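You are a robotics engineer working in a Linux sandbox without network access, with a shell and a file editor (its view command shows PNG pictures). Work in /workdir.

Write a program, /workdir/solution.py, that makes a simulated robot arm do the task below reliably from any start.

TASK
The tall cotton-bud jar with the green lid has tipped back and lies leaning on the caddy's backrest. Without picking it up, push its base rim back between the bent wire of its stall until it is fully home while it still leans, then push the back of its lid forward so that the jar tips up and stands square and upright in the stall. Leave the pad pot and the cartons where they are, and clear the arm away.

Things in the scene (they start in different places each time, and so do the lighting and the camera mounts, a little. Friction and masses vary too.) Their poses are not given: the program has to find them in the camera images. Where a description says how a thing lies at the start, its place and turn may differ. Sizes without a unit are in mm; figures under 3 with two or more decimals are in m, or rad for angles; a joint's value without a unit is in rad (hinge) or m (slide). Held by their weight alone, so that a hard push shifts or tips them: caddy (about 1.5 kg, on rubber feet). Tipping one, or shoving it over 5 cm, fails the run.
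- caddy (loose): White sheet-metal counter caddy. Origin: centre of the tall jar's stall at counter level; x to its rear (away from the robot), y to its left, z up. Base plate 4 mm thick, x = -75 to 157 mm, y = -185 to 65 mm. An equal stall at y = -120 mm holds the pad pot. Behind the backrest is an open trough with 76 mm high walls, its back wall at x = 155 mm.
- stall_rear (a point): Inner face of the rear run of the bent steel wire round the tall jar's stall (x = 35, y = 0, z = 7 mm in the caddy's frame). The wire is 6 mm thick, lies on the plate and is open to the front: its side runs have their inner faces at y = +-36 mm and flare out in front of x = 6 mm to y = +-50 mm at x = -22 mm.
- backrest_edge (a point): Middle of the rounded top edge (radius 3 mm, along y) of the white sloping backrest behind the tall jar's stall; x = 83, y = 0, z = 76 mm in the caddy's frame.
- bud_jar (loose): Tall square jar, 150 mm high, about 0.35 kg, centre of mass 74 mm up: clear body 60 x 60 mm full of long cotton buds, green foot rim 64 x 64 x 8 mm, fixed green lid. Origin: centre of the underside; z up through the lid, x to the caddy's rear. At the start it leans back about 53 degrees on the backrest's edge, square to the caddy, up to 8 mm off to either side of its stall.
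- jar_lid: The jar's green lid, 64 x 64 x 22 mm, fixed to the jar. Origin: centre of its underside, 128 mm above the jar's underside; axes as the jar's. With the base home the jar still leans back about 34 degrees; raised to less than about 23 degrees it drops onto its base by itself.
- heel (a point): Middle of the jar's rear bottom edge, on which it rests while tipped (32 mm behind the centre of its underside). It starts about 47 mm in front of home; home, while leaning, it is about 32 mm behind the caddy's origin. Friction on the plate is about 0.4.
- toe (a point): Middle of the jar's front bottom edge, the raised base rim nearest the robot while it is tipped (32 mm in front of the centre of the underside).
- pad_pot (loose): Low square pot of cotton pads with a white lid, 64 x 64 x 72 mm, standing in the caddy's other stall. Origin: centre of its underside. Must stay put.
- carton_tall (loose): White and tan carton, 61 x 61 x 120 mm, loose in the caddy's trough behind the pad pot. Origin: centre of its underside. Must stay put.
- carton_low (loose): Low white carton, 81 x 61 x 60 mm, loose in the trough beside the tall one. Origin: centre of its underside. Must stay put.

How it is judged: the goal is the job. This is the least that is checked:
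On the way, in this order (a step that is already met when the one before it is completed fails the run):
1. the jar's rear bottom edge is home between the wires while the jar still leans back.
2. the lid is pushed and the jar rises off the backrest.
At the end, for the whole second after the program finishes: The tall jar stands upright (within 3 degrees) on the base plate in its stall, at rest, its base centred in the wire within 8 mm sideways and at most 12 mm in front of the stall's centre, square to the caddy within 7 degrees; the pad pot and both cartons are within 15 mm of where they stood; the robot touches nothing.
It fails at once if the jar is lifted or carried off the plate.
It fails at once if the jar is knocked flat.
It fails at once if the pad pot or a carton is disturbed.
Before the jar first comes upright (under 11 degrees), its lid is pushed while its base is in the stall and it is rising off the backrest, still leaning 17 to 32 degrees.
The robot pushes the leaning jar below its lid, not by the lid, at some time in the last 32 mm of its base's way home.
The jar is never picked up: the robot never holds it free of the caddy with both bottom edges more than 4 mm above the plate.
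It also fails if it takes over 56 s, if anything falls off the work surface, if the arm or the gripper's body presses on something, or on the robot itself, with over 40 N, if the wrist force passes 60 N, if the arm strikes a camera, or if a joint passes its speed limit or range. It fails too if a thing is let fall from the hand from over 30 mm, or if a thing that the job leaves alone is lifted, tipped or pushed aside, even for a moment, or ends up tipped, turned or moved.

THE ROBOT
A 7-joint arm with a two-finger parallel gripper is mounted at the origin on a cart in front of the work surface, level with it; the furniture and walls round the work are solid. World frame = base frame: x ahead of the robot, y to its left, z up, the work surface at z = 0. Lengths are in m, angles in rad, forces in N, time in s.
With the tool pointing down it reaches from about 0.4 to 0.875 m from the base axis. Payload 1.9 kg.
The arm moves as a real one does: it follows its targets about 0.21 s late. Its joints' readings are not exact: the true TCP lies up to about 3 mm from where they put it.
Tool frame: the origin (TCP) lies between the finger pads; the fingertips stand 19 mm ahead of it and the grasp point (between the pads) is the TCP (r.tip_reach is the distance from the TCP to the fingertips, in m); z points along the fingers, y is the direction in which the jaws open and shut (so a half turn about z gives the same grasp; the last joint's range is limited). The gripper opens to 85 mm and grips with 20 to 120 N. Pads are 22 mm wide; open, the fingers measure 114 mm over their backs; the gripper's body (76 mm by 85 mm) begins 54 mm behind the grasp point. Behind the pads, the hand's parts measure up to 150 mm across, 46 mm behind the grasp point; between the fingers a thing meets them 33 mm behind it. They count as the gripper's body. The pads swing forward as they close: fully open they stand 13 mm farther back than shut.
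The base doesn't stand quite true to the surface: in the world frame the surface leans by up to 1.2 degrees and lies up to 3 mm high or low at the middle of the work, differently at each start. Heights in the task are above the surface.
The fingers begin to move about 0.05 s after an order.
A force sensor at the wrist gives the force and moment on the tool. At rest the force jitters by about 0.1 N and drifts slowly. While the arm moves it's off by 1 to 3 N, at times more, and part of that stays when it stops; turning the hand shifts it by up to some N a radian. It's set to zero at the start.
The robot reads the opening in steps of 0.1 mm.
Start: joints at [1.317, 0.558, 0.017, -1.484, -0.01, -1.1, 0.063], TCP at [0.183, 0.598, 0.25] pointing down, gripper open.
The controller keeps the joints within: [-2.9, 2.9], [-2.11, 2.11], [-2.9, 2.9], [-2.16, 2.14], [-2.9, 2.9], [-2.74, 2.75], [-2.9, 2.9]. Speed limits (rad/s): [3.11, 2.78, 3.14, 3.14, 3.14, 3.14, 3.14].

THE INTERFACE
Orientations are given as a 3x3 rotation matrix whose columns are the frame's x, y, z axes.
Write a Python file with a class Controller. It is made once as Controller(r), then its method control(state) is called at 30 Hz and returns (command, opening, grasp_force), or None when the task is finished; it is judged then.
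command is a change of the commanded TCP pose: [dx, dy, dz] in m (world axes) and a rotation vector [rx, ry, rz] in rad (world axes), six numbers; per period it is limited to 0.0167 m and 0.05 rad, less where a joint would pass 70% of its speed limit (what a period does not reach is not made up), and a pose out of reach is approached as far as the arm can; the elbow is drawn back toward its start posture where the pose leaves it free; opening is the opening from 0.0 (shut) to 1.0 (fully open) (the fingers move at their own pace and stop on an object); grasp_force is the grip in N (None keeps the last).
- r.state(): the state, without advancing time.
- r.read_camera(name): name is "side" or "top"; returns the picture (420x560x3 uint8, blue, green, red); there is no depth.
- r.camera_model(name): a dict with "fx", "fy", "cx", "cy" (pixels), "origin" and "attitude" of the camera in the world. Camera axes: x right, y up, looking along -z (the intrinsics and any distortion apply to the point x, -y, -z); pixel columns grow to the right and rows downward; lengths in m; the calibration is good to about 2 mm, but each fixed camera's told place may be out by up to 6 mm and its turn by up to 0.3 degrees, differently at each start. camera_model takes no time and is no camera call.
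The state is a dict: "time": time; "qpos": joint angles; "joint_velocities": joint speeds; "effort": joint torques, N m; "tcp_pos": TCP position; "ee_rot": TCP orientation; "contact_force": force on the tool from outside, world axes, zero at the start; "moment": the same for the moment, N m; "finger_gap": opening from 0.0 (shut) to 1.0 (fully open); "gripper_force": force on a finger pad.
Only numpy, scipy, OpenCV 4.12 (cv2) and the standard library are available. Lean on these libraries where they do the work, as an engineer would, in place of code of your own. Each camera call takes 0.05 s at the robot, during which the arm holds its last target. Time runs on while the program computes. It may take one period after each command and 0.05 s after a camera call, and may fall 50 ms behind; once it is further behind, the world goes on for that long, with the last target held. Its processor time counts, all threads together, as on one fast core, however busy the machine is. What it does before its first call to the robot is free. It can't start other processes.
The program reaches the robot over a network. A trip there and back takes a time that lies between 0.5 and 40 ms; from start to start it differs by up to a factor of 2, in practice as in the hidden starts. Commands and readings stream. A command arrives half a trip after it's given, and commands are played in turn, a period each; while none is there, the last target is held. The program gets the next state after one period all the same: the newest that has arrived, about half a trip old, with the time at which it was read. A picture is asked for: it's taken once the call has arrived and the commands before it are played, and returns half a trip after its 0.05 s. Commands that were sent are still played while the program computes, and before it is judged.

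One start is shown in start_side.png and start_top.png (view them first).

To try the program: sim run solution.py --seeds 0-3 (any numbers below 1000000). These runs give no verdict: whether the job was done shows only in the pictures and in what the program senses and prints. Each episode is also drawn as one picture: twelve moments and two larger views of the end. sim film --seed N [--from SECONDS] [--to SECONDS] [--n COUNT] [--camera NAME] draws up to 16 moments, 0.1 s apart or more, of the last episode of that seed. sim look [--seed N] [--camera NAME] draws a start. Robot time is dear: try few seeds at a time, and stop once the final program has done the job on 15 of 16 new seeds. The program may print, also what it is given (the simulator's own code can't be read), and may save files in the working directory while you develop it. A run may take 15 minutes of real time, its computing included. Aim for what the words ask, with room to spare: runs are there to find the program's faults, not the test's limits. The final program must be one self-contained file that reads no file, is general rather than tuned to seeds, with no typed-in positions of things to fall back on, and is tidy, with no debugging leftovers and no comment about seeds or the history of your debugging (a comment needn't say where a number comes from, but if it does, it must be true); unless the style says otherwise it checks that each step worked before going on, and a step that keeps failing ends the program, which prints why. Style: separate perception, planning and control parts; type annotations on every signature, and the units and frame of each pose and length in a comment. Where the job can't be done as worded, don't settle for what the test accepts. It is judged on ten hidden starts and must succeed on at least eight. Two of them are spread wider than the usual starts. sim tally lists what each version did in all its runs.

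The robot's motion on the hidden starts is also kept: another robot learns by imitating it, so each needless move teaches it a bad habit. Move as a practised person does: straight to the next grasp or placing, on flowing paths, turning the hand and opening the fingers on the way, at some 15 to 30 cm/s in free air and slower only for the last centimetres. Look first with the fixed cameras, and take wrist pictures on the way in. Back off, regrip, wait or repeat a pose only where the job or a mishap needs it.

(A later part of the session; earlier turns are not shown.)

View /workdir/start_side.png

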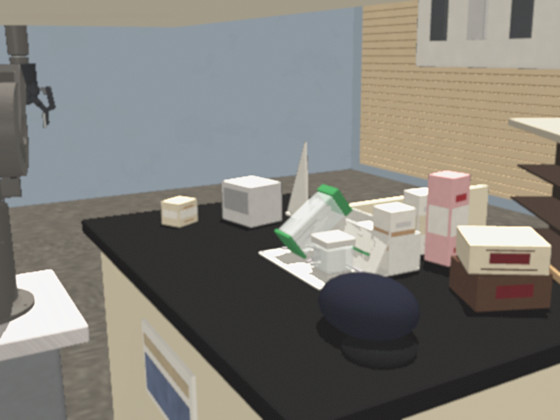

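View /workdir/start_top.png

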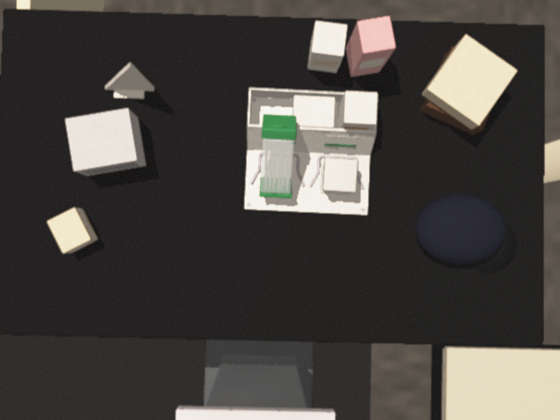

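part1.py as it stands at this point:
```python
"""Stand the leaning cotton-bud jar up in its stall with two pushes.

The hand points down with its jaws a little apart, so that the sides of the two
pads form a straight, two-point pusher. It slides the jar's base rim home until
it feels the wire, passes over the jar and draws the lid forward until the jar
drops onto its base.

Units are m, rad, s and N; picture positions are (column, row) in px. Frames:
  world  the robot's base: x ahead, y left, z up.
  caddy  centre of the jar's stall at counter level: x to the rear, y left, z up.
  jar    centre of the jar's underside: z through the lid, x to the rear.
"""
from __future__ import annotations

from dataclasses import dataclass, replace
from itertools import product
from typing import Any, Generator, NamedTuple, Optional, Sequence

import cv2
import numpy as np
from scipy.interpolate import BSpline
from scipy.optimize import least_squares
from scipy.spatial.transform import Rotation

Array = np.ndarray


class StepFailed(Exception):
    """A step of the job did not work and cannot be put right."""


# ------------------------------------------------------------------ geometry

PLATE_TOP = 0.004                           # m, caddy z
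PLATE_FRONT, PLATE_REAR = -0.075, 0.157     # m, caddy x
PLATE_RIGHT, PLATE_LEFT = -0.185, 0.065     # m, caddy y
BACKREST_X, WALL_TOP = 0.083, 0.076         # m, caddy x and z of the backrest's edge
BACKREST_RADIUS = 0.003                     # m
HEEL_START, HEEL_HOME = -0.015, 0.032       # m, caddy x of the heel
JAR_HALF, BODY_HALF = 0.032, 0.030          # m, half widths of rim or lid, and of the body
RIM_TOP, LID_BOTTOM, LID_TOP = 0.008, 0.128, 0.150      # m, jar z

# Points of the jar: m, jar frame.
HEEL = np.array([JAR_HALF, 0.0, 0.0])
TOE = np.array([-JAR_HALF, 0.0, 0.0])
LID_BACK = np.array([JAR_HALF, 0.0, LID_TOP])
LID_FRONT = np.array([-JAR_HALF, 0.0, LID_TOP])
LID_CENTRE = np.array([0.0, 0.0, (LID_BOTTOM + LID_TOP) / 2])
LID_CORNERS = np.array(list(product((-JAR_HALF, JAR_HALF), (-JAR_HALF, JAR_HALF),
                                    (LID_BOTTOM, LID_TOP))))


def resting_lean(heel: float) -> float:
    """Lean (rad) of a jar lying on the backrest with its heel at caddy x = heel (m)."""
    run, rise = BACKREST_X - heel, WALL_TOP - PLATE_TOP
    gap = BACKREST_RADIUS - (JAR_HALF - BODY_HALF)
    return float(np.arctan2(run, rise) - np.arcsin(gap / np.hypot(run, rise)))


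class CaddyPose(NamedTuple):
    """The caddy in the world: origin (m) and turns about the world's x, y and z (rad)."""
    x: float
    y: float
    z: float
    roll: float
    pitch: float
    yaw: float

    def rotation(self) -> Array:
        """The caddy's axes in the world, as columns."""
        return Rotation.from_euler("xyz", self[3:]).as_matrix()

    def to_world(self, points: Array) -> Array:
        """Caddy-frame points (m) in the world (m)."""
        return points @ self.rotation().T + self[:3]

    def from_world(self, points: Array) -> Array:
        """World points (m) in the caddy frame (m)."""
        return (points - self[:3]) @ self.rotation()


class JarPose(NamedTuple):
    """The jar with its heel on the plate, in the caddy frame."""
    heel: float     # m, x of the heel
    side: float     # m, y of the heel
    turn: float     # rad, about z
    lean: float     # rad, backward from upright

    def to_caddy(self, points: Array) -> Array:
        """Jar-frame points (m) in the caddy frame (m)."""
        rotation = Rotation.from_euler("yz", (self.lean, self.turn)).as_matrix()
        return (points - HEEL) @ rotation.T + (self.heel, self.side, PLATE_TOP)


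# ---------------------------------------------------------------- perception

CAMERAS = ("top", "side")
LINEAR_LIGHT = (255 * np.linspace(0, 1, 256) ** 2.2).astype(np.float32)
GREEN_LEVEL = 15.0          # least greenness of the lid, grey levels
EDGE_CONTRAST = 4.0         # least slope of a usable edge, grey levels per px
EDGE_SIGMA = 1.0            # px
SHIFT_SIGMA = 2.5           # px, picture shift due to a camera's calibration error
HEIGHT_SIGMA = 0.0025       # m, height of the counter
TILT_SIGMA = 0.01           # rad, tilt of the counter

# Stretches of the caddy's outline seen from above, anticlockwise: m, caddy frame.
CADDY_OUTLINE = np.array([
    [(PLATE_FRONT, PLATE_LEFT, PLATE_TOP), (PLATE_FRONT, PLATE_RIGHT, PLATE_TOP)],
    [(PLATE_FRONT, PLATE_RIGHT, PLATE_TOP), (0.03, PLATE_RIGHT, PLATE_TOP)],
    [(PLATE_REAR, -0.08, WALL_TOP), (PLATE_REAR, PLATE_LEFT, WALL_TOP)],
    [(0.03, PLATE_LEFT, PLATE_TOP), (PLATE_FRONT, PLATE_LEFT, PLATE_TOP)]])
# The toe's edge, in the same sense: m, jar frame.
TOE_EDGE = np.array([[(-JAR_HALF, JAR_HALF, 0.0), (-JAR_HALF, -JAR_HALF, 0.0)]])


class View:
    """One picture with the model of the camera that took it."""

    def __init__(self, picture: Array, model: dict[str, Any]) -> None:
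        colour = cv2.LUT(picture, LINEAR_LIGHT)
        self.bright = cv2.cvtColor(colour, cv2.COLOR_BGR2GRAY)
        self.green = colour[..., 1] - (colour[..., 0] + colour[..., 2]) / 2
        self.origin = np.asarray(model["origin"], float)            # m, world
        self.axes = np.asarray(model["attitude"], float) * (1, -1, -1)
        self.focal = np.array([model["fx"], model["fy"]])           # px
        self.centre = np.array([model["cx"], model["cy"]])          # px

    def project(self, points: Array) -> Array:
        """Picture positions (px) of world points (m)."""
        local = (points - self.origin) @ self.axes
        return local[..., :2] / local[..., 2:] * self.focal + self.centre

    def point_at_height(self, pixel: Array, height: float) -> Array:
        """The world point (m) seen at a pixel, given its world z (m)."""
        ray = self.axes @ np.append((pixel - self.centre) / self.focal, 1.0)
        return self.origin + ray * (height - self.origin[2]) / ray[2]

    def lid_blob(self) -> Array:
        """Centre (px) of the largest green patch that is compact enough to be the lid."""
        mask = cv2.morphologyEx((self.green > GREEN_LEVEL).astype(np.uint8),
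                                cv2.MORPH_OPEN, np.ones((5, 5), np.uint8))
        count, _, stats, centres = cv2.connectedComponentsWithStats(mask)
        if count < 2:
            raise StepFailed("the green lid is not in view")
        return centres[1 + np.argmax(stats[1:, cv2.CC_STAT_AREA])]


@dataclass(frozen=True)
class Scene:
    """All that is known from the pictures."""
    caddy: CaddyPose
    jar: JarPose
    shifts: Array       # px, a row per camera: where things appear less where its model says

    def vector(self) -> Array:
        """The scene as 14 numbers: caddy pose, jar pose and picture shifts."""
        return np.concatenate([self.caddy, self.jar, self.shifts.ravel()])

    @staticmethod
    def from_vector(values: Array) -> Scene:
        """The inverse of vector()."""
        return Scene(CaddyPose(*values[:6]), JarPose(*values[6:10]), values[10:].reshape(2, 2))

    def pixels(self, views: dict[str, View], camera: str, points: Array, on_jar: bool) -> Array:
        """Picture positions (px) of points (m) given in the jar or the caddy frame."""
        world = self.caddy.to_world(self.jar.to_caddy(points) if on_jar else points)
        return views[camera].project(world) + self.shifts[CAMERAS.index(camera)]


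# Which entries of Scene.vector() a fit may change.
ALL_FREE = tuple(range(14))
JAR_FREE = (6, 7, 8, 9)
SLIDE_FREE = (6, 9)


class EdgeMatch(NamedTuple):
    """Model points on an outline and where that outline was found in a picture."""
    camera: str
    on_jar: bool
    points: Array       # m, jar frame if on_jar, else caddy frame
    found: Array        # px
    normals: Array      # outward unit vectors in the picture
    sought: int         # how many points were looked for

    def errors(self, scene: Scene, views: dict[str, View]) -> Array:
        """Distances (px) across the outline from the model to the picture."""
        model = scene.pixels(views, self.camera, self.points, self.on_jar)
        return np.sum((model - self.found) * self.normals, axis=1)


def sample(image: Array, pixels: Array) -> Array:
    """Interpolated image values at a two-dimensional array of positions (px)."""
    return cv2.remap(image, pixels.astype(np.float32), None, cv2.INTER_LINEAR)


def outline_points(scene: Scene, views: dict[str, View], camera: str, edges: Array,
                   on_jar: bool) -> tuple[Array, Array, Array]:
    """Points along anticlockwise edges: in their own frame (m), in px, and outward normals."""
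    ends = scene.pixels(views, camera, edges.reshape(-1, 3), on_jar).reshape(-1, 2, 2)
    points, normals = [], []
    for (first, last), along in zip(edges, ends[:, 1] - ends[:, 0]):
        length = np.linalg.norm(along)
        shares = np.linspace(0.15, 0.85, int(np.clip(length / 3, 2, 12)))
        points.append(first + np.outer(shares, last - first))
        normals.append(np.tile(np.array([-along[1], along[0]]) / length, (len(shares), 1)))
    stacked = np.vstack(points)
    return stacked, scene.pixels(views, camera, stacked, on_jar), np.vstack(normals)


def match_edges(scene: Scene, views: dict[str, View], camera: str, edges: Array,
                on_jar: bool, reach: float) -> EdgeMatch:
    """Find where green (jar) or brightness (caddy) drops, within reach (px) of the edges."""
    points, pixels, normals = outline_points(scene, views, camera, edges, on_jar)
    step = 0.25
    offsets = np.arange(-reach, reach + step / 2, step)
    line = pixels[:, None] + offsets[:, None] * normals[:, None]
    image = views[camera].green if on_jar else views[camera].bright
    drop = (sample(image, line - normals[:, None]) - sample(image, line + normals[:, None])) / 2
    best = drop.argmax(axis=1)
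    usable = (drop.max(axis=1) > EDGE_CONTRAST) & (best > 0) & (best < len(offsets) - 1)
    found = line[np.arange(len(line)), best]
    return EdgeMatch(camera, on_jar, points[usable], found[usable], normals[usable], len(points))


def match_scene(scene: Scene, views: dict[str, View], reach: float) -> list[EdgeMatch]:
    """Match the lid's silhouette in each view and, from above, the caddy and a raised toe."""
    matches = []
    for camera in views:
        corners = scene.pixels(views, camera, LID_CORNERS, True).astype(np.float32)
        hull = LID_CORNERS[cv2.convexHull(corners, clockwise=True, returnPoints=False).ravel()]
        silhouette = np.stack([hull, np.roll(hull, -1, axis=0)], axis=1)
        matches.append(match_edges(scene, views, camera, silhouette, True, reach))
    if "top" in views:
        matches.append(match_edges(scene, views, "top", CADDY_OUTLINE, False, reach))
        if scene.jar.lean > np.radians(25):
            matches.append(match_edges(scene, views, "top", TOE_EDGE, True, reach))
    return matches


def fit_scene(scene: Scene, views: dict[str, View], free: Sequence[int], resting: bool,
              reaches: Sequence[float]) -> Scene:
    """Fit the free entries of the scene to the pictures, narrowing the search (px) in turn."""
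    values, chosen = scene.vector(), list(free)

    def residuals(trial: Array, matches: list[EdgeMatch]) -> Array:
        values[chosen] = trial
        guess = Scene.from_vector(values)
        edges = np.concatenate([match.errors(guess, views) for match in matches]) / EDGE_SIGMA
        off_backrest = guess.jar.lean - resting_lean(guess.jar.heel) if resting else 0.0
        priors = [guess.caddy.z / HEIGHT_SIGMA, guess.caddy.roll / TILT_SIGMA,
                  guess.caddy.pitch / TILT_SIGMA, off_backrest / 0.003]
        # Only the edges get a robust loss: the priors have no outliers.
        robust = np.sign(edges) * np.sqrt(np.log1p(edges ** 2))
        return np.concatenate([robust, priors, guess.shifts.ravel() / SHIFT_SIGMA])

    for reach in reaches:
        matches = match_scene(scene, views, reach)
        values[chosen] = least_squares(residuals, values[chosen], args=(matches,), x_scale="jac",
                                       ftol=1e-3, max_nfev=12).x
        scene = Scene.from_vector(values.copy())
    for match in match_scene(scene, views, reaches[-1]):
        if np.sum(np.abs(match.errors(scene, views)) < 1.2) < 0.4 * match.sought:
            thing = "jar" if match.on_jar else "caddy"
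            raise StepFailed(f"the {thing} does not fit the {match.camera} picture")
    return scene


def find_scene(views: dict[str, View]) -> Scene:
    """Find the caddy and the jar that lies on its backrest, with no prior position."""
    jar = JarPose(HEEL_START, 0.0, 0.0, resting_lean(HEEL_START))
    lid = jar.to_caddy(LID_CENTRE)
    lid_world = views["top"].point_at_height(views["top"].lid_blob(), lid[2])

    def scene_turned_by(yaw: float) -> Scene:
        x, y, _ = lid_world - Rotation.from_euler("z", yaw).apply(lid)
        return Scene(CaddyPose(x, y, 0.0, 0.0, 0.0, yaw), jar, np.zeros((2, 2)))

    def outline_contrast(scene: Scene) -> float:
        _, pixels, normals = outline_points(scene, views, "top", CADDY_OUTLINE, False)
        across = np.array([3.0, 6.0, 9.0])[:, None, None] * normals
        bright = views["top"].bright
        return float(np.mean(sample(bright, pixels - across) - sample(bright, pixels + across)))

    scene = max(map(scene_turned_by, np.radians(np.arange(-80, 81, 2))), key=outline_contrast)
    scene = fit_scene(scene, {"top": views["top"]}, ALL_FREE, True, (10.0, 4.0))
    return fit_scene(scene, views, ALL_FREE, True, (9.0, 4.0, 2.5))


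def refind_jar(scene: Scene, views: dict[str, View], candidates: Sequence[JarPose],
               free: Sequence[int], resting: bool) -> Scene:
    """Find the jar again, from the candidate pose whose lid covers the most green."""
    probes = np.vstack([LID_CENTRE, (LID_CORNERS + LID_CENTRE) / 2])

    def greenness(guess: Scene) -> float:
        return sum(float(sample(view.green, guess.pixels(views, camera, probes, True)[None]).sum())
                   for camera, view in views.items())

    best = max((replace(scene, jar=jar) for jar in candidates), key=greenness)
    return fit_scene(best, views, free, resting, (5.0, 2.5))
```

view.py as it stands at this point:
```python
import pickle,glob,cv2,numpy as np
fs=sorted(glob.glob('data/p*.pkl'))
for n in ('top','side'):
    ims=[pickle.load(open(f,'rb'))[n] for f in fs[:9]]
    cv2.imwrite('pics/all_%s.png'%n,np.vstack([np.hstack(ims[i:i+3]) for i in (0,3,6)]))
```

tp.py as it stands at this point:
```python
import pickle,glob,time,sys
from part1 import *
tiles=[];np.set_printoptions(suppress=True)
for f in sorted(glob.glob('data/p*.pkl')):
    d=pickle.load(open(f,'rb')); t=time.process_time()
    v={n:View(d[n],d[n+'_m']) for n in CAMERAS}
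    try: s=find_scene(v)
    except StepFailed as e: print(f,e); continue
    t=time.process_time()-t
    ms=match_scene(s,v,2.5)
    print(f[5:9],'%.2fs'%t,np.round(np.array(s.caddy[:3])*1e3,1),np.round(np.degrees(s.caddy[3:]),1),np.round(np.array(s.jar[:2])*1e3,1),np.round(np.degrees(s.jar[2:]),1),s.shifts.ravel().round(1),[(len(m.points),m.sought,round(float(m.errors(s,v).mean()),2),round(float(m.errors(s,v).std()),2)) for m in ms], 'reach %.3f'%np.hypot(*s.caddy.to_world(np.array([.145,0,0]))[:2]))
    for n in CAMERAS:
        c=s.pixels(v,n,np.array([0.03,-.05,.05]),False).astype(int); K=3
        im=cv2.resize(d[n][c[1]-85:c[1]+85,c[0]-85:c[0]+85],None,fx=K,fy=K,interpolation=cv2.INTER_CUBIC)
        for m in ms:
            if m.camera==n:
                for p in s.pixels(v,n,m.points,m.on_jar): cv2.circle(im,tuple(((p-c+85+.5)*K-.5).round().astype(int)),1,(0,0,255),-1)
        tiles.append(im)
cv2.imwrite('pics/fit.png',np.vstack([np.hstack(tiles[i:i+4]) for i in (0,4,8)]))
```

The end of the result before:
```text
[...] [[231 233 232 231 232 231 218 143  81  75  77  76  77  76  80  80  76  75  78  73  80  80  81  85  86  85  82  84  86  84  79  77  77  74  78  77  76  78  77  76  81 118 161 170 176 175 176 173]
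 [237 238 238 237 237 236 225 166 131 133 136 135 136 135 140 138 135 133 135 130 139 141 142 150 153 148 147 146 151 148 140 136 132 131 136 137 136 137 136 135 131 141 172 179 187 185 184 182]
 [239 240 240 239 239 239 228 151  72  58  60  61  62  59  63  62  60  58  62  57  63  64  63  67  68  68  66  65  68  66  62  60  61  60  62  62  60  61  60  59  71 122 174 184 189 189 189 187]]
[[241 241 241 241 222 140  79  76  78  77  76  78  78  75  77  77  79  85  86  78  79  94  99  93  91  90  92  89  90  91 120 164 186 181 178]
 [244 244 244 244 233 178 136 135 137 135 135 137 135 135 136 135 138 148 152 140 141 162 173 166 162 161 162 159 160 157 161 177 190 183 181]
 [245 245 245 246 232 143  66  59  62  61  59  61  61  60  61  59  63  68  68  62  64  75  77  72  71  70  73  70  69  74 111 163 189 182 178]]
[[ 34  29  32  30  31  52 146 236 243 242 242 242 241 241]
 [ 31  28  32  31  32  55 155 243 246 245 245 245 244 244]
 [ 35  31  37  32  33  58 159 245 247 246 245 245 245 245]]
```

```bash
cd /workdir; python3 - <<'E'
s=open('part1.py').read()
s=s.replace("def residuals(trial: Array, matches: list[EdgeMatch]) -> Array:","def residuals(trial: Array, matches: list[EdgeMatch], scale: float) -> Array:")
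s=s.replace("robust = np.sign(edges) * np.sqrt(np.log1p(edges ** 2))","robust = edges / (1 + (edges / scale) ** 2) ** 0.25")
s=s.replace("""args=(matches,), x_scale="jac",
                                       ftol=1e-3, max_nfev=12).x""","""args=(matches, reach / 3),
                                       method="lm", x_scale="jac", ftol=1e-4).x""")
s=s.replace("(10.0, 4.0))","(10.0, 6.0, 3.0))")
open('part1.py','w').write(s)
E
python3 tp.py; sed -i 's/\*\* 2.2/** 1.0/' part1.py; python3 tp.py
```

```text
data/p000_863.pkl the jar does not fit the top picture
p001 0.07s [594.9   2.2   1. ] [  0.2   0.7 -20. ] [-15.1   8.4] [-0.9 53.3] [ 0.3 -0.6 -1.5  0.5] [(38, 38, 0.45, 0.28), (29, 29, 0.25, 0.28), (48, 48, -0.23, 0.2), (10, 10, 0.1, 0.3)] reach 0.733
p002 0.08s [526.9 -50.2  -2. ] [-0.  -0.2  3.3] [-14.7   2.6] [-2.3 53.1] [ 0.9  0.1 -0.2  1.4] [(38, 38, 0.46, 0.37), (33, 34, 0.55, 0.54), (48, 48, -0.06, 0.26), (10, 10, 0.35, 0.3)] reach 0.673
p003 0.08s [619.1  40.4   1.4] [  0.5   0.4 -16.7] [-14.3  10.3] [-4.2 53.1] [ 0.9 -0.4 -1.4 -2.4] [(37, 37, 0.74, 0.69), (29, 29, 0.59, 0.55), (48, 48, -0.12, 0.23), (10, 10, 0.15, 0.58)] reach 0.758
p004 0.07s [493.6  17.6  -0.8] [ 0.7  0.1 -8.8] [-13.4   5. ] [-5.  52.8] [ 0.8  0.5 -0.3 -2.9] [(39, 39, 0.73, 0.68), (30, 30, 0.69, 0.66), (48, 48, 0.1, 0.24), (10, 10, 0.02, 0.56)] reach 0.637
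p005 0.08s [614.2 -80.1  -1. ] [  0.3   0.5 -17. ] [-14.    7.5] [-4.8 53. ] [-0.3  2.4  2.1 -1.5] [(38, 38, 0.61, 0.65), (30, 31, 0.61, 0.66), (48, 48, 0.03, 0.2), (9, 10, 0.19, 0.55)] reach 0.763
p006 0.08s [503.9 -42.1   2.1] [ 0.1  0.6 -5.2] [-15.7   6.2] [-1.9 53.5] [ 1.1  1.3 -0.1 -2.7] [(37, 37, 0.55, 0.48), (30, 32, 0.33, 0.62), (48, 48, -0.14, 0.24), (10, 10, 0.35, 0.44)] reach 0.651
data/p007_943.pkl the jar does not fit the top picture
data/p008_949.pkl the jar does not fit the top picture
data/p009_946.pkl the jar does not fit the top picture
p000 0.12s [596.5  97.4   0.2] [ 0.1  1.1 17.4] [-14.3  -0.9] [-0.  53.1] [-0.6  2.7  1.8  2.4] [(38, 38, 1.09, 0.6), (19, 30, 0.46, 0.47), (48, 48, -0.32, 0.26), (10, 10, 0.35, 0.23)] reach 0.748
p001 0.09s [594.9   1.7   1.9] [  0.1   0.6 -20.3] [-14.6  11.1] [-2.9 53.1] [ 0.2 -0.6 -1.4  0.5] [(38, 38, 1.0, 0.61), (28, 28, 0.31, 0.34), (48, 48, -0.44, 0.3), (10, 10, 0.35, 0.5)] reach 0.733
p002 0.11s [526.6 -50.8  -0.6] [-0.2 -0.1  3.1] [-14.1   2.6] [-2.5 52.9] [ 0.6 -0.1 -0.4  2.2] [(35, 38, 0.69, 0.66), (31, 33, 0.58, 0.63), (48, 48, -0.27, 0.25), (10, 10, 0.48, 0.39)] reach 0.673
p003 0.08s [619.   40.    2.6] [  0.3   0.4 -16.9] [-14.   11.6] [-5.6 53. ] [ 0.8 -0.5 -1.6 -2.1] [(33, 37, 0.94, 0.82), (28, 28, 0.5, 0.59), (48, 48, -0.31, 0.24), (9, 10, 0.42, 0.77)] reach 0.758
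p004 0.09s [493.4  16.8   0.9] [ 0.5  0.2 -9.1] [-12.8   7.2] [-6.5 52.6] [ 0.5  0.3 -0.5 -2.5] [(35, 40, 0.86, 0.83), (28, 29, 0.54, 0.65), (48, 48, -0.09, 0.23), (9, 10, 0.17, 0.79)] reach 0.637
p005 0.08s [613.3 -80.5   0.9] [  0.1   0.5 -17.6] [-13.8   7.9] [-5.1 52.9] [-0.5  2.   1.7 -0.6] [(35, 38, 0.89, 0.76), (30, 31, 0.55, 0.52), (48, 48, -0.19, 0.26), (9, 10, 0.28, 0.67)] reach 0.762
p006 0.10s [503.  -41.9   3.2] [ 0.   0.9 -5.5] [-16.6   4.8] [-0.9 53.7] [ 1.2  1.1 -0.7 -2.8] [(37, 37, 0.77, 0.42), (29, 32, 0.55, 0.47), (48, 48, -0.3, 0.31), (10, 10, 1.0, 0.35)] reach 0.650
p007 0.11s [577.4 -32.7   0.7] [ -0.    0.4 -11.3] [-16.2   2.8] [ 0.4 53.6] [ 1.9 -1.  -2.5 -1.3] [(38, 38, 0.8, 0.5), (28, 32, 0.6, 0.52), (48, 48, -0.17, 0.28), (10, 10, 0.9, 0.23)] reach 0.722
p008 0.10s [599.9 -28.9   0.2] [-0.4  0.9 10.3] [-14.6   8.2] [-0.6 53.2] [ 2.7 -1.4 -3.7  1.8] [(37, 37, 0.96, 0.53), (26, 34, 0.43, 0.39), (48, 48, -0.29, 0.35), (10, 10, 0.2, 0.24)] reach 0.742
p009 0.10s [497.4  34.7   0.3] [-0.   0.8 10.9] [-14.3  -3.2] [ 1.5 53.1] [0.3 1.2 0.1 2. ] [(38, 38, 0.87, 0.6), (22, 34, 0.44, 0.55), (48, 48, -0.35, 0.32), (10, 10, 0.17, 0.23)] reach 0.643
```

```bash
cd /workdir; sed -i 's/\*\* 1.0/** 2.2/; s/< 0.4 \* match.sought/< 0.0 * match.sought/' part1.py; cat > tp2.py <<'E'
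import pickle,glob,time,sys
import part1
from part1 import *
part1.ALL_FREE=tuple(i for i in range(14) if i!=8)
tiles=[];np.set_printoptions(suppress=True,linewidth=220)
for f in [sorted(glob.glob('data/p*.pkl'))[i] for i in (0,4,5)]:
    d=pickle.load(open(f,'rb'))
    v={n:View(d[n],d[n+'_m']) for n in CAMERAS}
    s=find_scene(v); ms=match_scene(s,v,3.5)
    print(s.jar)
    for m in ms: print(m.camera,m.errors(s,v).round(1))
    for n in CAMERAS:
        c=s.pixels(v,n,np.array([0.0,0,.08]),True).astype(int); K=7
        im=cv2.resize(d[n][c[1]-50:c[1]+50,c[0]-50:c[0]+50],None,fx=K,fy=K,interpolation=cv2.INTER_NEAREST)
        for m in ms:
            if m.camera==n:
                for p in s.pixels(v,n,m.points,m.on_jar): cv2.circle(im,tuple(((p-c+50+.5)*K-.5).round().astype(int)),2,(0,0,255),-1)
                for p in m.found: cv2.circle(im,tuple(((p-c+50+.5)*K-.5).round().astype(int)),2,(255,0,0),-1)
        tiles.append(im)
cv2.imwrite('pics/fit.png',np.vstack([np.hstack(tiles[i::2]) for i in (0,1)]))
E
python3 tp2.py
```

View /workdir/pics/fit.png

```text
JarPose(heel=np.float64(-0.0024292801111286217), side=np.float64(3.4397041627455893), turn=np.float64(0.0), lean=np.float64(0.8615449414867198))
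top [ 1.3  2.   2.5  2.5  1.3  0.2 -0.5]
side [-1.   1.5 -0.7  2.8  0.2 -1.8  0.8 -2.5  0.5  3.3]
top []
top []
JarPose(heel=np.float64(-0.01383373233718158), side=np.float64(-0.003132564084390853), turn=np.float64(0.0), lean=np.float64(0.923750134389374))
top [0.3 0.5 0.8 1.  0.3 0.5 0.8 0.5 0.5 0.8 0.3 0.7 0.3 0.5 0.7 0.5 0.7 0.2 0.8 1.  1.2 0.8 1.  1.2 0.8 1.  1.2 0.8 1.  1.2 0.7 0.5 0.7 0.7 0.7 0.7 0.8 1.  1.2]
side [1.7 2.5 3.2 2.  0.8 0.2 0.5 0.7 0.7 0.2 0.2 0.2 0.  0.  0.2 0.  0.2 0.2 0.8 0.8 0.8 0.2 0.2 0.2]
top [ 0.2  0.   0.5 -0.2 -0.2  0.   0.   0.   0.   0.2  0.2  0.2  0.   0.2 -0.2  0.2  0.5  0.   0.2 -0.2  0.2  0.5  0.   0.5 -0.2  0.2  0.   0.5  0.2 -0.2  0.2  0.   0.5  0.2  0.   0.5  0.   0.3 -0.3  0.3 -0.3  0.3 -0.3
  0.   0.5  0.   0.5  0. ]
top [ 0.2 -0.2  0.   0.  -0.2  0.2  0.5 -0.2  0.2  0.5]
JarPose(heel=np.float64(-0.014067229052987488), side=np.float64(-0.0012377837321984925), turn=np.float64(0.0), lean=np.float64(0.9255189056036556))
top [0.7 0.5 1.  0.5 0.5 0.7 0.5 0.7 0.7 0.5 1.  0.7 0.7 0.7 0.7 0.2 0.7 0.2 0.5 0.5 1.  0.7 0.5 1.  0.5 0.7 0.7 0.5 1.  0.7 0.  0.5 0.2 0.  0.8 0.7 0.7 0.7]
side [ 1.5  2.8  3.2  3.2  3.2  3.2  3.   1.   1.   0.3  0.5  0.7  1.   0.3  0.3  0.3  0.   0.3  0.   0.  -0.3 -0.3  1.   0.8  1.   0.8  0.8  0.7  0.8]
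top [-0.3 -0.3 -0.3  0.   0.   0.   0.   0.   0.3  0.3  0.3  0.3  0.3  0.   0.  -0.3  0.3  0.3  0.3  0.   0.  -0.3  0.3  0.3  0.3 -0.3  0.   0.   0.3 -0.3  0.   0.   0.3  0.5  0.   0.   0.3  0.3  0.   0.   0.  -0.3 -0.3
  0.3  0.3  0.3  0.   0. ]
top [0.2 0.  0.5 0.2 0.  0.5 0.2 0.  0.5 0.2]
```

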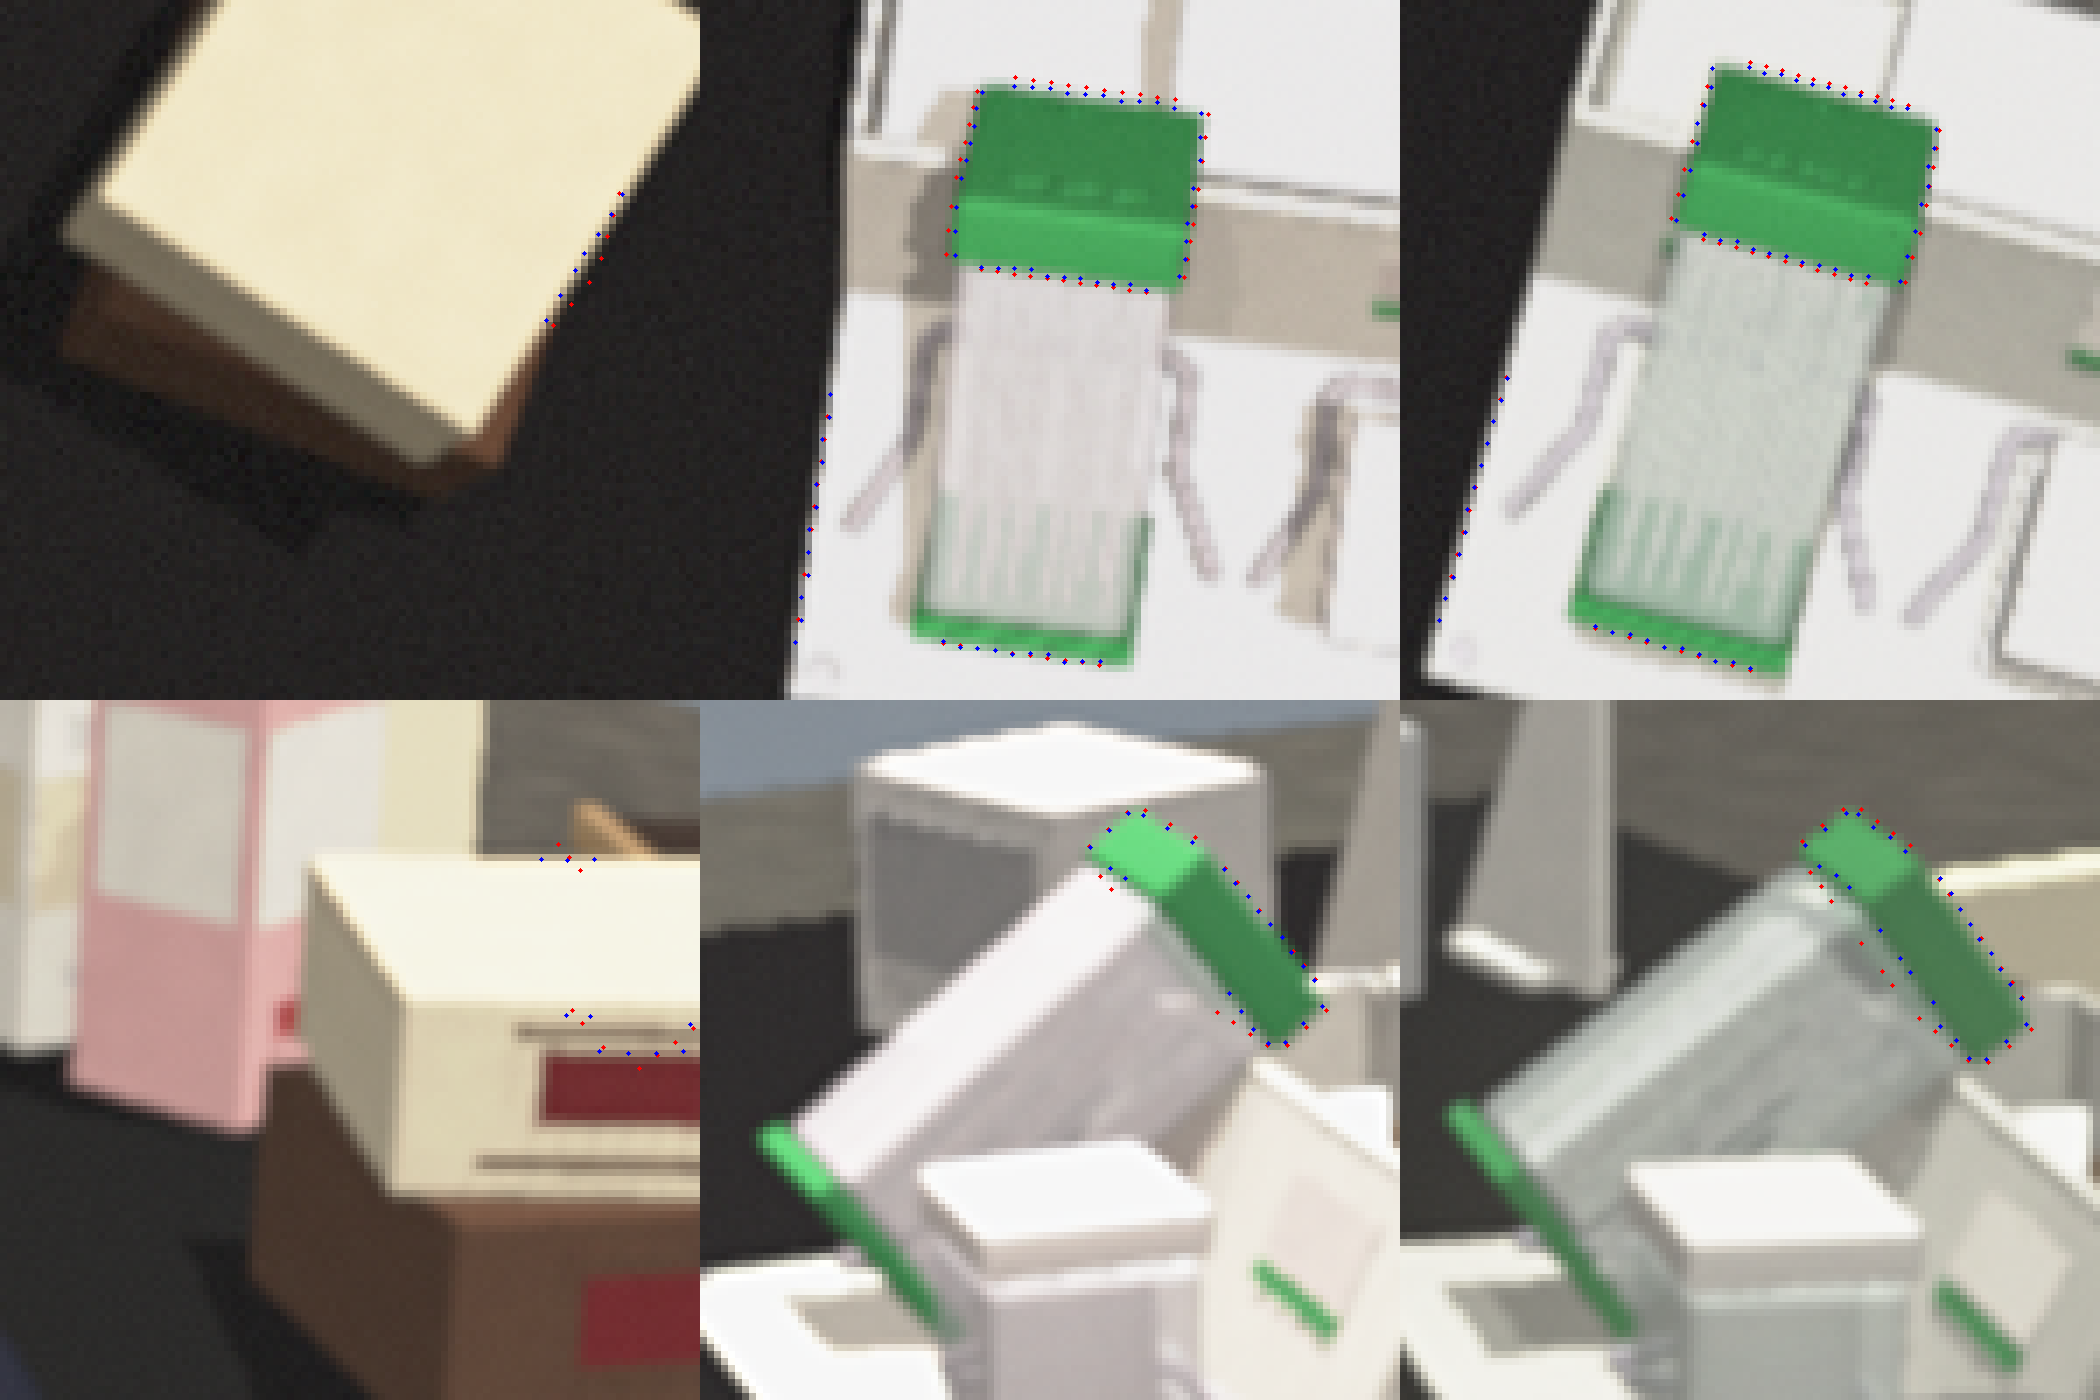

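```bash
cd /workdir; python3 - <<'E'
s=open('part1.py').read()
s=s.replace("< 0.0 * match.sought","< 0.4 * match.sought")
s=s.replace("colour[..., 1] - (colour[..., 0] + colour[..., 2]) / 2","colour[..., 1] - np.maximum(colour[..., 0], colour[..., 2])")
a=s.index("def match_scene"); b=s.index("def fit_scene")
s=s[:a]+'''def lid_silhouette(scene: Scene, views: dict[str, View], camera: str) -> Array:
    """The lid's outline, anticlockwise, less the edges behind the jar's body: m, jar frame."""
    corners = scene.pixels(views, camera, LID_CORNERS, True).astype(np.float32)
    hull = LID_CORNERS[cv2.convexHull(corners, clockwise=True, returnPoints=False).ravel()]
    edges = np.stack([hull, np.roll(hull, -1, axis=0)], axis=1)
    middles = edges.mean(axis=1)
    places = scene.caddy.to_world(scene.jar.to_caddy(middles))
    outward = scene.caddy.to_world(scene.jar.to_caddy(middles * (2, 2, 1))) - places
    facing = np.sum(outward * (views[camera].origin - places), axis=1) > 0
    return edges[facing | (middles[:, 2] > LID_BOTTOM)]


def match_scene(scene: Scene, views: dict[str, View], reach: float) -> list[EdgeMatch]:
    """Match the lid's outline in each view and, from above, the caddy and a raised toe."""
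    matches = [match_edges(scene, views, camera, lid_silhouette(scene, views, camera), True, reach)
               for camera in views]
    if "top" in views:
        matches.append(match_edges(scene, views, "top", CADDY_OUTLINE, False, reach))
        if scene.jar.lean > np.radians(25):
            matches.append(match_edges(scene, views, "top", TOE_OUTLINE, True, reach))
    return matches


'''+s[b:]
s=s.replace('''# The toe's edge, in the same sense: m, jar frame.
TOE_EDGE = np.array([[(-JAR_HALF, JAR_HALF, 0.0), (-JAR_HALF, -JAR_HALF, 0.0)]])''','''# The outline of the rim's raised front face, in the same sense: m, jar frame.
TOE_OUTLINE = np.array([
    [(-JAR_HALF, JAR_HALF, RIM_TOP), (-JAR_HALF, JAR_HALF, 0.0)],
    [(-JAR_HALF, JAR_HALF, 0.0), (-JAR_HALF, -JAR_HALF, 0.0)],
    [(-JAR_HALF, -JAR_HALF, 0.0), (-JAR_HALF, -JAR_HALF, RIM_TOP)]])''')
s=s.replace("np.clip(length / 3, 2, 12)","np.clip(length / 3, 3, 12)").replace("np.linspace(0.15, 0.85,","np.linspace(0.2, 0.8,")
s=s.replace("    found = line[np.arange(len(line)), best]\n","    found = line[np.arange(len(line)), best] + (GREEN_INSET if on_jar else 0.0) * normals\n")
s=s.replace("EDGE_SIGMA = 1.0 ","GREEN_INSET = 0.4           # px, by which green outlines are found too far in\nEDGE_SIGMA = 1.0 ")
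open('part1.py','w').write(s)
E
python3 tp.py
```

```text
p000 0.07s [596.7  96.1  -0.6] [ 0.1  0.8 17.6] [-15.3  -1.6] [ 0.2 53.4] [-1.3  2.8  2.8  2. ] [(38, 38, 0.23, 0.29), (20, 20, 0.02, 0.21), (48, 48, -0.05, 0.2), (16, 16, -0.01, 0.26)] reach 0.748
p001 0.07s [594.7   1.2   1.5] [ -0.    0.5 -20.1] [-15.3   6.2] [ 0.5 53.3] [ 0.  -0.6 -1.3  0.9] [(38, 38, 0.03, 0.21), (18, 18, 0.06, 0.22), (48, 48, -0.15, 0.23), (16, 16, -0.15, 0.28)] reach 0.732
p002 0.07s [525.6 -51.9  -1. ] [-0.2 -0.2  3.4] [-15.1  -1.3] [-0.2 53.2] [-0.  -0.4 -0.3  2. ] [(38, 38, 0.07, 0.33), (21, 21, 0.12, 0.27), (48, 48, -0.07, 0.24), (16, 16, 0.08, 0.32)] reach 0.672
p003 0.07s [618.1  39.9   1.2] [  0.2   0.3 -16.5] [-14.6   3.1] [ 0.  53.1] [ 0.6 -0.8 -1.8 -1.9] [(37, 37, 0.26, 0.29), (18, 18, -0.05, 0.17), (48, 48, -0.07, 0.21), (16, 16, -0.04, 0.23)] reach 0.757
p004 0.07s [492.9  16.7  -0.4] [ 0.3  0.2 -8.5] [-14.5  -3.4] [-0.4 53.1] [ 0.3  0.1 -1.  -2.3] [(39, 39, 0.16, 0.3), (18, 18, -0.07, 0.2), (48, 48, 0.16, 0.25), (16, 16, 0.01, 0.23)] reach 0.636
p005 0.07s [613.5 -80.3  -0.4] [ -0.1   0.5 -17.2] [-14.6  -1.5] [ 0.2 53.2] [-0.5  2.1  1.2 -0.6] [(38, 38, 0.18, 0.24), (19, 19, 0.05, 0.24), (48, 48, 0.04, 0.2), (16, 16, -0.17, 0.24)] reach 0.762
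p006 0.07s [503.2 -42.9   2.6] [-0.1  0.7 -5. ] [-15.3   2.2] [ 0.  53.4] [ 0.6  1.1 -0.4 -2.3] [(37, 37, 0.1, 0.3), (19, 19, 0.02, 0.24), (48, 48, -0.09, 0.25), (16, 16, -0.18, 0.23)] reach 0.650
p007 0.07s [576.7 -35.1   0.3] [  0.2  -0.1 -10.7] [-15.3   4.6] [-0.7 53.3] [ 0.7 -1.4 -2.1 -1. ] [(38, 38, 0.01, 0.28), (19, 19, -0.04, 0.27), (48, 48, 0.04, 0.24), (16, 16, -0.15, 0.32)] reach 0.722
p008 0.07s [598.7 -31.3  -0.3] [-0.1  0.6 10.8] [-14.6   6.7] [ 0.4 53.2] [ 1.5 -1.9 -3.3  1.5] [(37, 37, 0.11, 0.27), (20, 20, 0.03, 0.14), (48, 48, -0.01, 0.23), (16, 16, -0.12, 0.26)] reach 0.741
p009 0.07s [497.4  34.    0. ] [-0.1  0.5 11.2] [-15.4  -2.2] [ 0.4 53.4] [-0.2  1.2  0.9  1.3] [(38, 38, 0.04, 0.28), (20, 20, 0.06, 0.31), (48, 48, -0.05, 0.21), (16, 16, -0.09, 0.21)] reach 0.643
```

```bash
cd /workdir; cat > part2.py <<'E'

# ------------------------------------------------------------------ planning

PERIOD = 1 / 30             # s
FREE_SPEED = 0.29           # m/s
NEAR_SPEED = 0.16           # m/s, within a few centimetres of the jar
PUSH_SPEED = 0.05           # m/s
SEAT_SPEED = 0.015          # m/s, where the wire may be met
ACCELERATION = 0.7          # m/s^2, along the path and across it
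PAD_HALF = 0.011            # m, from the TCP to the pushing side of the pads
PAD_OVERLAP = 0.016         # m, by which the fingertips reach below the edge they push
POSITION_DOUBT = 0.012      # m, allowance for camera and arm errors together
EXTRA_SLOPE = 0.12          # the rim is pushed a little downward, to keep the heel on the plate
RELEASE_LEAN = np.radians(16)       # well past the balance point
CLEAR_HEIGHT = 0.27         # m, caddy z of the TCP when the arm is out of the way


class Waypoint(NamedTuple):
    """A control point of a path: the path rounds it off, unless it is the first or last."""
    position: Array     # m, world, of the TCP
    speed: float        # m/s


def timed_path(start: Array, waypoints: Sequence[Waypoint]) -> Array:
    """TCP positions (m, world), one per period, on a smooth path from rest to rest."""
    control = np.array([np.append(start, waypoints[0].speed)]
                       + [np.append(*waypoint) for waypoint in waypoints])
    knots = np.r_[0, 0, np.linspace(0, 1, len(control) - 1), 1, 1]
    curve = BSpline(knots, control, 2)
    grid = np.linspace(0, 1, 30 * len(control))
    points, speeds = curve(grid)[:, :3], curve(grid)[:, 3]
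    first, second = curve(grid, 1)[:, :3], curve(grid, 2)[:, :3]
    bend = np.linalg.norm(np.cross(first, second), axis=1) / np.linalg.norm(first, axis=1) ** 3
    squared = np.minimum(speeds ** 2, ACCELERATION / np.maximum(bend, 1e-6))
    squared[[0, -1]] = 0.0
    steps = np.linalg.norm(np.diff(points, axis=0), axis=1)
    gain = 2 * ACCELERATION * np.r_[0, np.cumsum(steps)]
    squared = np.minimum.accumulate(squared - gain) + gain
    squared = np.minimum.accumulate((squared + gain)[::-1])[::-1] - gain
    speeds = np.sqrt(np.maximum(squared, 0.0))
    times = np.r_[0, np.cumsum(2 * steps / (speeds[1:] + speeds[:-1]))]
    ticks = np.arange(PERIOD, times[-1] + PERIOD, PERIOD)
    return np.column_stack([np.interp(ticks, times, axis) for axis in points.T])


class Planner:
    """Lays out the hand's paths in the caddy frame and returns them in the world."""

    def __init__(self, caddy: CaddyPose, tip_reach: float) -> None:
        self.caddy = caddy
        self.lift = tip_reach - PAD_OVERLAP         # m, TCP above the pushed edge
        self.rearward = caddy.rotation()[:, 0]      # unit vector, world
        # Fingers down, jaws across the stall.
        self.hand = Rotation.from_matrix(caddy.rotation() @ np.diag([1.0, -1.0, -1.0]))

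    def _in_world(self, points: Sequence[tuple[Array, float]]) -> list[Waypoint]:
        """Waypoints from pairs of a TCP position (m, caddy frame) and a speed (m/s)."""
        return [Waypoint(self.caddy.to_world(point), speed) for point, speed in points]

    def _at_toe(self, jar: JarPose) -> Array:
        """TCP (m, caddy frame) with the pads against the toe."""
        return jar.to_caddy(TOE) + (-PAD_HALF, 0.0, self.lift)

    def _at_lid(self, jar: JarPose) -> Array:
        """TCP (m, caddy frame) with the pads against the back of the lid."""
        return jar.to_caddy(LID_BACK) + (PAD_HALF, 0.0, self.lift)

    def toe_shortfall(self, jar: JarPose, tcp: Array) -> float:
        """How far (m) a TCP (m, world) is in front of touching the toe."""
        return float(self._at_toe(jar)[0] - self.caddy.from_world(tcp)[0])

    def approach(self, jar: JarPose) -> list[Waypoint]:
        """Come in high from the robot's side and swoop down in front of the toe."""
        toe = self._at_toe(jar)
        return self._in_world([(toe + (-0.075, 0.04, 0.16), FREE_SPEED),
                               (toe + (-0.045, 0.0, 0.025), NEAR_SPEED)])

    def push_base(self, jar: JarPose) -> list[Waypoint]:
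        """Follow the toe as the jar slides home, steering it to the middle, and a bit beyond."""
        heels = np.linspace(min(jar.heel, HEEL_HOME - 0.008), HEEL_HOME, 7)
        sides = jar.side * np.clip(np.linspace(1.0, -0.4, len(heels)), 0.0, 1.0)
        track = np.array([self._at_toe(JarPose(heel, side, 0.0, resting_lean(heel)))
                          for heel, side in zip(heels, sides)])
        track[:, 2] -= EXTRA_SLOPE * (track[:, 0] - track[:, 0].mean())
        run_in, run_out = track[1] - track[0], track[-1] - track[-2]
        track = np.vstack([track[0] - POSITION_DOUBT * run_in / run_in[0], track,
                           track[-1] + POSITION_DOUBT * run_out / run_out[0]])
        to_go = track[-2, 0] - track[:, 0]
        speeds = np.interp(to_go, (0.006, 0.016), (SEAT_SPEED, PUSH_SPEED))
        return self._in_world(list(zip(track, speeds)))

    def pass_over(self, jar: JarPose, tcp: Array) -> list[Waypoint]:
        """From the toe (TCP in m, world) up along the jar's front and over its lid."""
        ridge = jar.to_caddy(LID_FRONT)
        return self._in_world([(self.caddy.from_world(tcp) + (-0.015, 0.0, 0.012), NEAR_SPEED),
                               (ridge + (-0.055, 0.0, 0.05), FREE_SPEED)])

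    def push_lid(self, jar: JarPose) -> list[Waypoint]:
        """Drop behind the lid and follow its back edge round the heel, past the balance."""
        arc = [self._at_lid(jar._replace(lean=lean))
               for lean in np.linspace(jar.lean, RELEASE_LEAN, 5)]
        over = jar.to_caddy(LID_FRONT)[2] + 0.05
        return self._in_world([(np.array([arc[0][0] + 0.025, arc[0][1], over]), FREE_SPEED),
                               (arc[0] + (0.022, 0.0, -0.004), 0.1),
                               (arc[0] + (0.006, 0.0, -0.003), PUSH_SPEED)]
                              + [(point, PUSH_SPEED) for point in arc])

    def withdraw(self, jar: JarPose) -> list[Waypoint]:
        """Rise from where the lid was let go, then move aside, out of the top camera's way."""
        release = self._at_lid(jar._replace(lean=RELEASE_LEAN))
        return self._in_world([(release + (-0.002, 0.0, 0.02), NEAR_SPEED),
                               (np.array([release[0], 0.01, CLEAR_HEIGHT - 0.02]), FREE_SPEED),
                               (np.array([0.0, 0.22, CLEAR_HEIGHT]), FREE_SPEED)])


# ------------------------------------------------------------------- control

PUSH_OPENING = 0.33         # share of the full opening: both pads lie well within the jar's width
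SEATED_FORCE = 7.0          # N, about twice what sliding the jar takes
BLOCKED_FORCE = 15.0        # N
HOME_TOLERANCE = 0.004      # m, of the heel
ATTEMPTS = 3

Command = tuple[Array, float, Optional[float]]
Steps = Generator[Command, None, Any]


class Controller:
    """Runs the job one period at a time and checks each step before the next."""

    def __init__(self, r: Any) -> None:
        self.robot = r
        self.state: dict[str, Any] = r.state()
        self.target = np.array(self.state["tcp_pos"], float)        # m, world, commanded TCP
        self.attitude = Rotation.from_matrix(self.state["ee_rot"])  # world, commanded
        self.steps = self._job()

    def control(self, state: dict[str, Any]) -> Optional[Command]:
        """The next command, or None once the job is done or given up."""
        self.state = state
        try:
            return next(self.steps, None)
        except StepFailed as failure:
            print(f"Giving up: {failure}.")
            return None

    def _look(self, *cameras: str) -> dict[str, View]:
        """Fresh pictures from the named cameras."""
        return {name: View(self.robot.read_camera(name), self.robot.camera_model(name))
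                for name in cameras}

    def _step_to(self, position: Array, attitude: Optional[Rotation] = None) -> Command:
        """The command that takes the target to a TCP position (m, world) and attitude (world)."""
        attitude = self.attitude if attitude is None else attitude
        change = np.r_[position - self.target, (attitude * self.attitude.inv()).as_rotvec()]
        self.target, self.attitude = position, attitude
        return change, PUSH_OPENING, None

    def _hold(self, seconds: float) -> Steps:
        """Keep the target where it is."""
        for _ in range(round(seconds / PERIOD)):
            yield self._step_to(self.target)

    def _job(self) -> Steps:
        scene = find_scene(self._look(*CAMERAS))
        planner = Planner(scene.caddy, self.robot.tip_reach)
        jar = scene.jar
        self.note('scene', scene)
        path = timed_path(self.target, planner.approach(jar) + planner.push_base(jar))
        free = next(i for i, p in enumerate(path) if planner.toe_shortfall(jar, p) < POSITION_DOUBT and scene.caddy.from_world(p)[2] < 0.08)
        first = self.attitude
        turn = (planner.hand * first.inv()).as_rotvec()
        base = None
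        for i, p in enumerate(path):
            u = min(1.0, (i + 1) / (0.8 * free))
            yield self._step_to(p, Rotation.from_rotvec(turn * u * u * (3 - 2 * u)) * first)
            if i == free + 6:
                base = self.state["contact_force"]
            if base is not None and (base - self.state["contact_force"]) @ planner.rearward > SEATED_FORCE:
                break
        home = JarPose(HEEL_HOME, 0.0, 0.0, resting_lean(HEEL_HOME))
        self.note('stop', i, free, len(path), planner.toe_shortfall(home, self.state["tcp_pos"]))
        yield self._step_to(np.array(self.state["tcp_pos"]))
        yield from self._hold(0.5)
        views = self._look("side")
        cands = [JarPose(h, 0.0, 0.0, resting_lean(h)) for h in np.linspace(HEEL_START, HEEL_HOME, 10)]
        try:
            self.note('home', refind_jar(scene, views, cands, SLIDE_FREE, True).jar)
        except StepFailed as e:
            self.note(e)
        for p in timed_path(self.target, planner.pass_over(home, self.target) + planner.push_lid(home) + planner.withdraw(home)):
            yield self._step_to(p)
        yield from self._hold(0.4)
        views = self._look(*CAMERAS)
        cands = [home._replace(lean=a) for a in np.linspace(0, home.lean, 8)]
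        self.note('end', refind_jar(scene, views, cands, JAR_FREE, False).jar)
E
cat > tail.py <<'E'

import pickle, os
_Base = Controller
class Controller(_Base):
    def __init__(s, r):
        s.log=[]; s.pics=[]; s.notes=[]
        super().__init__(r)
    def note(s,*a):
        s.notes.append(a)
        def f(x):
            if isinstance(x,JarPose): return 'jar(%.1f %.1f %.1f %.1f)'%(x.heel*1e3,x.side*1e3,*np.degrees(x[2:]))
            if isinstance(x,Scene): return 'caddy(%.0f %.0f %.1f yaw %.1f) '%(*np.array(x.caddy[:3])*1e3,np.degrees(x.caddy.yaw))+f(x.jar)
            return '%.4f'%x if isinstance(x,float) else str(x)
        print('%.2f'%s.state['time'],*map(f,a))
    def _look(s,*c):
        d={n:(s.robot.read_camera(n),s.robot.camera_model(n)) for n in c}; s.pics.append(d)
        return {n:View(*d[n]) for n in c}
    def control(s,st):
        c=super().control(st)
        s.log.append(dict(st,target=s.target.copy()))
        if c is None:
            sc=[a[1] for a in s.notes if a[0]=='scene']
            nm='logs/r_%d.pkl'%os.getpid(); print(nm)
            pickle.dump(dict(log=s.log,pics=s.pics,scene=sc[0].vector() if sc else None),open(nm,'wb'))
        return c
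E
mkdir -p logs; cat part1.py part2.py tail.py > dev.py
cat > tplan.py <<'E'
from dev import *
c=CaddyPose(.55,0,0,0,0,0); P=Planner(c,.019); j=JarPose(-.015,.006,0,resting_lean(-.015)); h=JarPose(.032,0,0,resting_lean(.032))
a=timed_path(np.array([.183,.598,.25]),P.approach(j)+P.push_base(j))
s=c.to_world(P._at_toe(h)); b=timed_path(s,P.pass_over(h,s)+P.push_lid(h)+P.withdraw(h))
im=np.full((900,1100,3),255,np.uint8); f=lambda p:(int((p[0]+.17)*3000),int(880-p[2]*3000))
for J in (j,h,h._replace(lean=0)):
    cv2.polylines(im,[np.array([f(p) for p in J.to_caddy(np.array([HEEL,TOE,LID_FRONT,LID_BACK]))])],True,(0,150,0))
for t,col in((a,(255,0,0)),(b,(0,0,255))):
    for p in c.from_world(t):
        cv2.circle(im,f(p),2,col,-1); cv2.line(im,f(p+(-.011,0,-.019)),f(p+(.011,0,-.019)),(170,170,170))
    print(len(t)/30,(np.linalg.norm(np.diff(t,axis=0),axis=1)*3000).round().astype(int))
cv2.imwrite('pics/plan.png',im)
E
python3 tplan.py
```

View /workdir/pics/plan.png

```text
5.966666666666667 [11 11 11 11 11 11 11 11 22 25 25 25 29 29 29 29 29 29 29 29 29 29 29 29
 29 29 29 29 29 29 29 29 29 29 29 28 28 28 28 28 28 28 28 28 28 28 28 28
 28 28 28 28 27 27 27 27 27 27 27 27 27 26 26 26 26 26 25 25 25 24 23 21
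 19 16 14 14 16 18 20 20 20 19 18 18 17 16 15 14 14 13 12 10 10  9  8  7
  7  6  6  6  5  5  5  5  5  5  5  5  5  5  5  5  5  5  5  5  5  5  5  4
  4  4  3  3  3  3  2  2  2  2  2  2  2  2  2  2  2  2  2  1  1  1  1  1
  1  1  1  1  1  1  1  1  1  1  1  1  1  1  1  1  1  1  1  1  1  1  1  1
  1  1  1  1  1  1  1  1  1  0]
4.866666666666666 [ 3  6  8 10 13 15 17 17 18 18 19 19 20 20 21 21 22 22 23 24 24 25 25 26
 26 26 25 25 25 25 26 27 28 29 29 29 27 25 22 20 18 16 15 15 15 16 17 19
 19 17 16 15 14 12 11 10  8  6  5  6  7  6  6  5  5  5  5  5  5  5  5  5
  5  5  5  5  5  5  5  5  5  5  5  5  5  5  5  5  5  5  5  5  5  5  5  6
  7  8  9 11 13 14 16 17 18 19 17 15 12 11 11 13 15 18 20 22 25 26 27 27
 27 28 28 28 28 28 28 29 29 29 29 29 28 25 23 21 18 16 13  7  7  7  7  7
  2]
```

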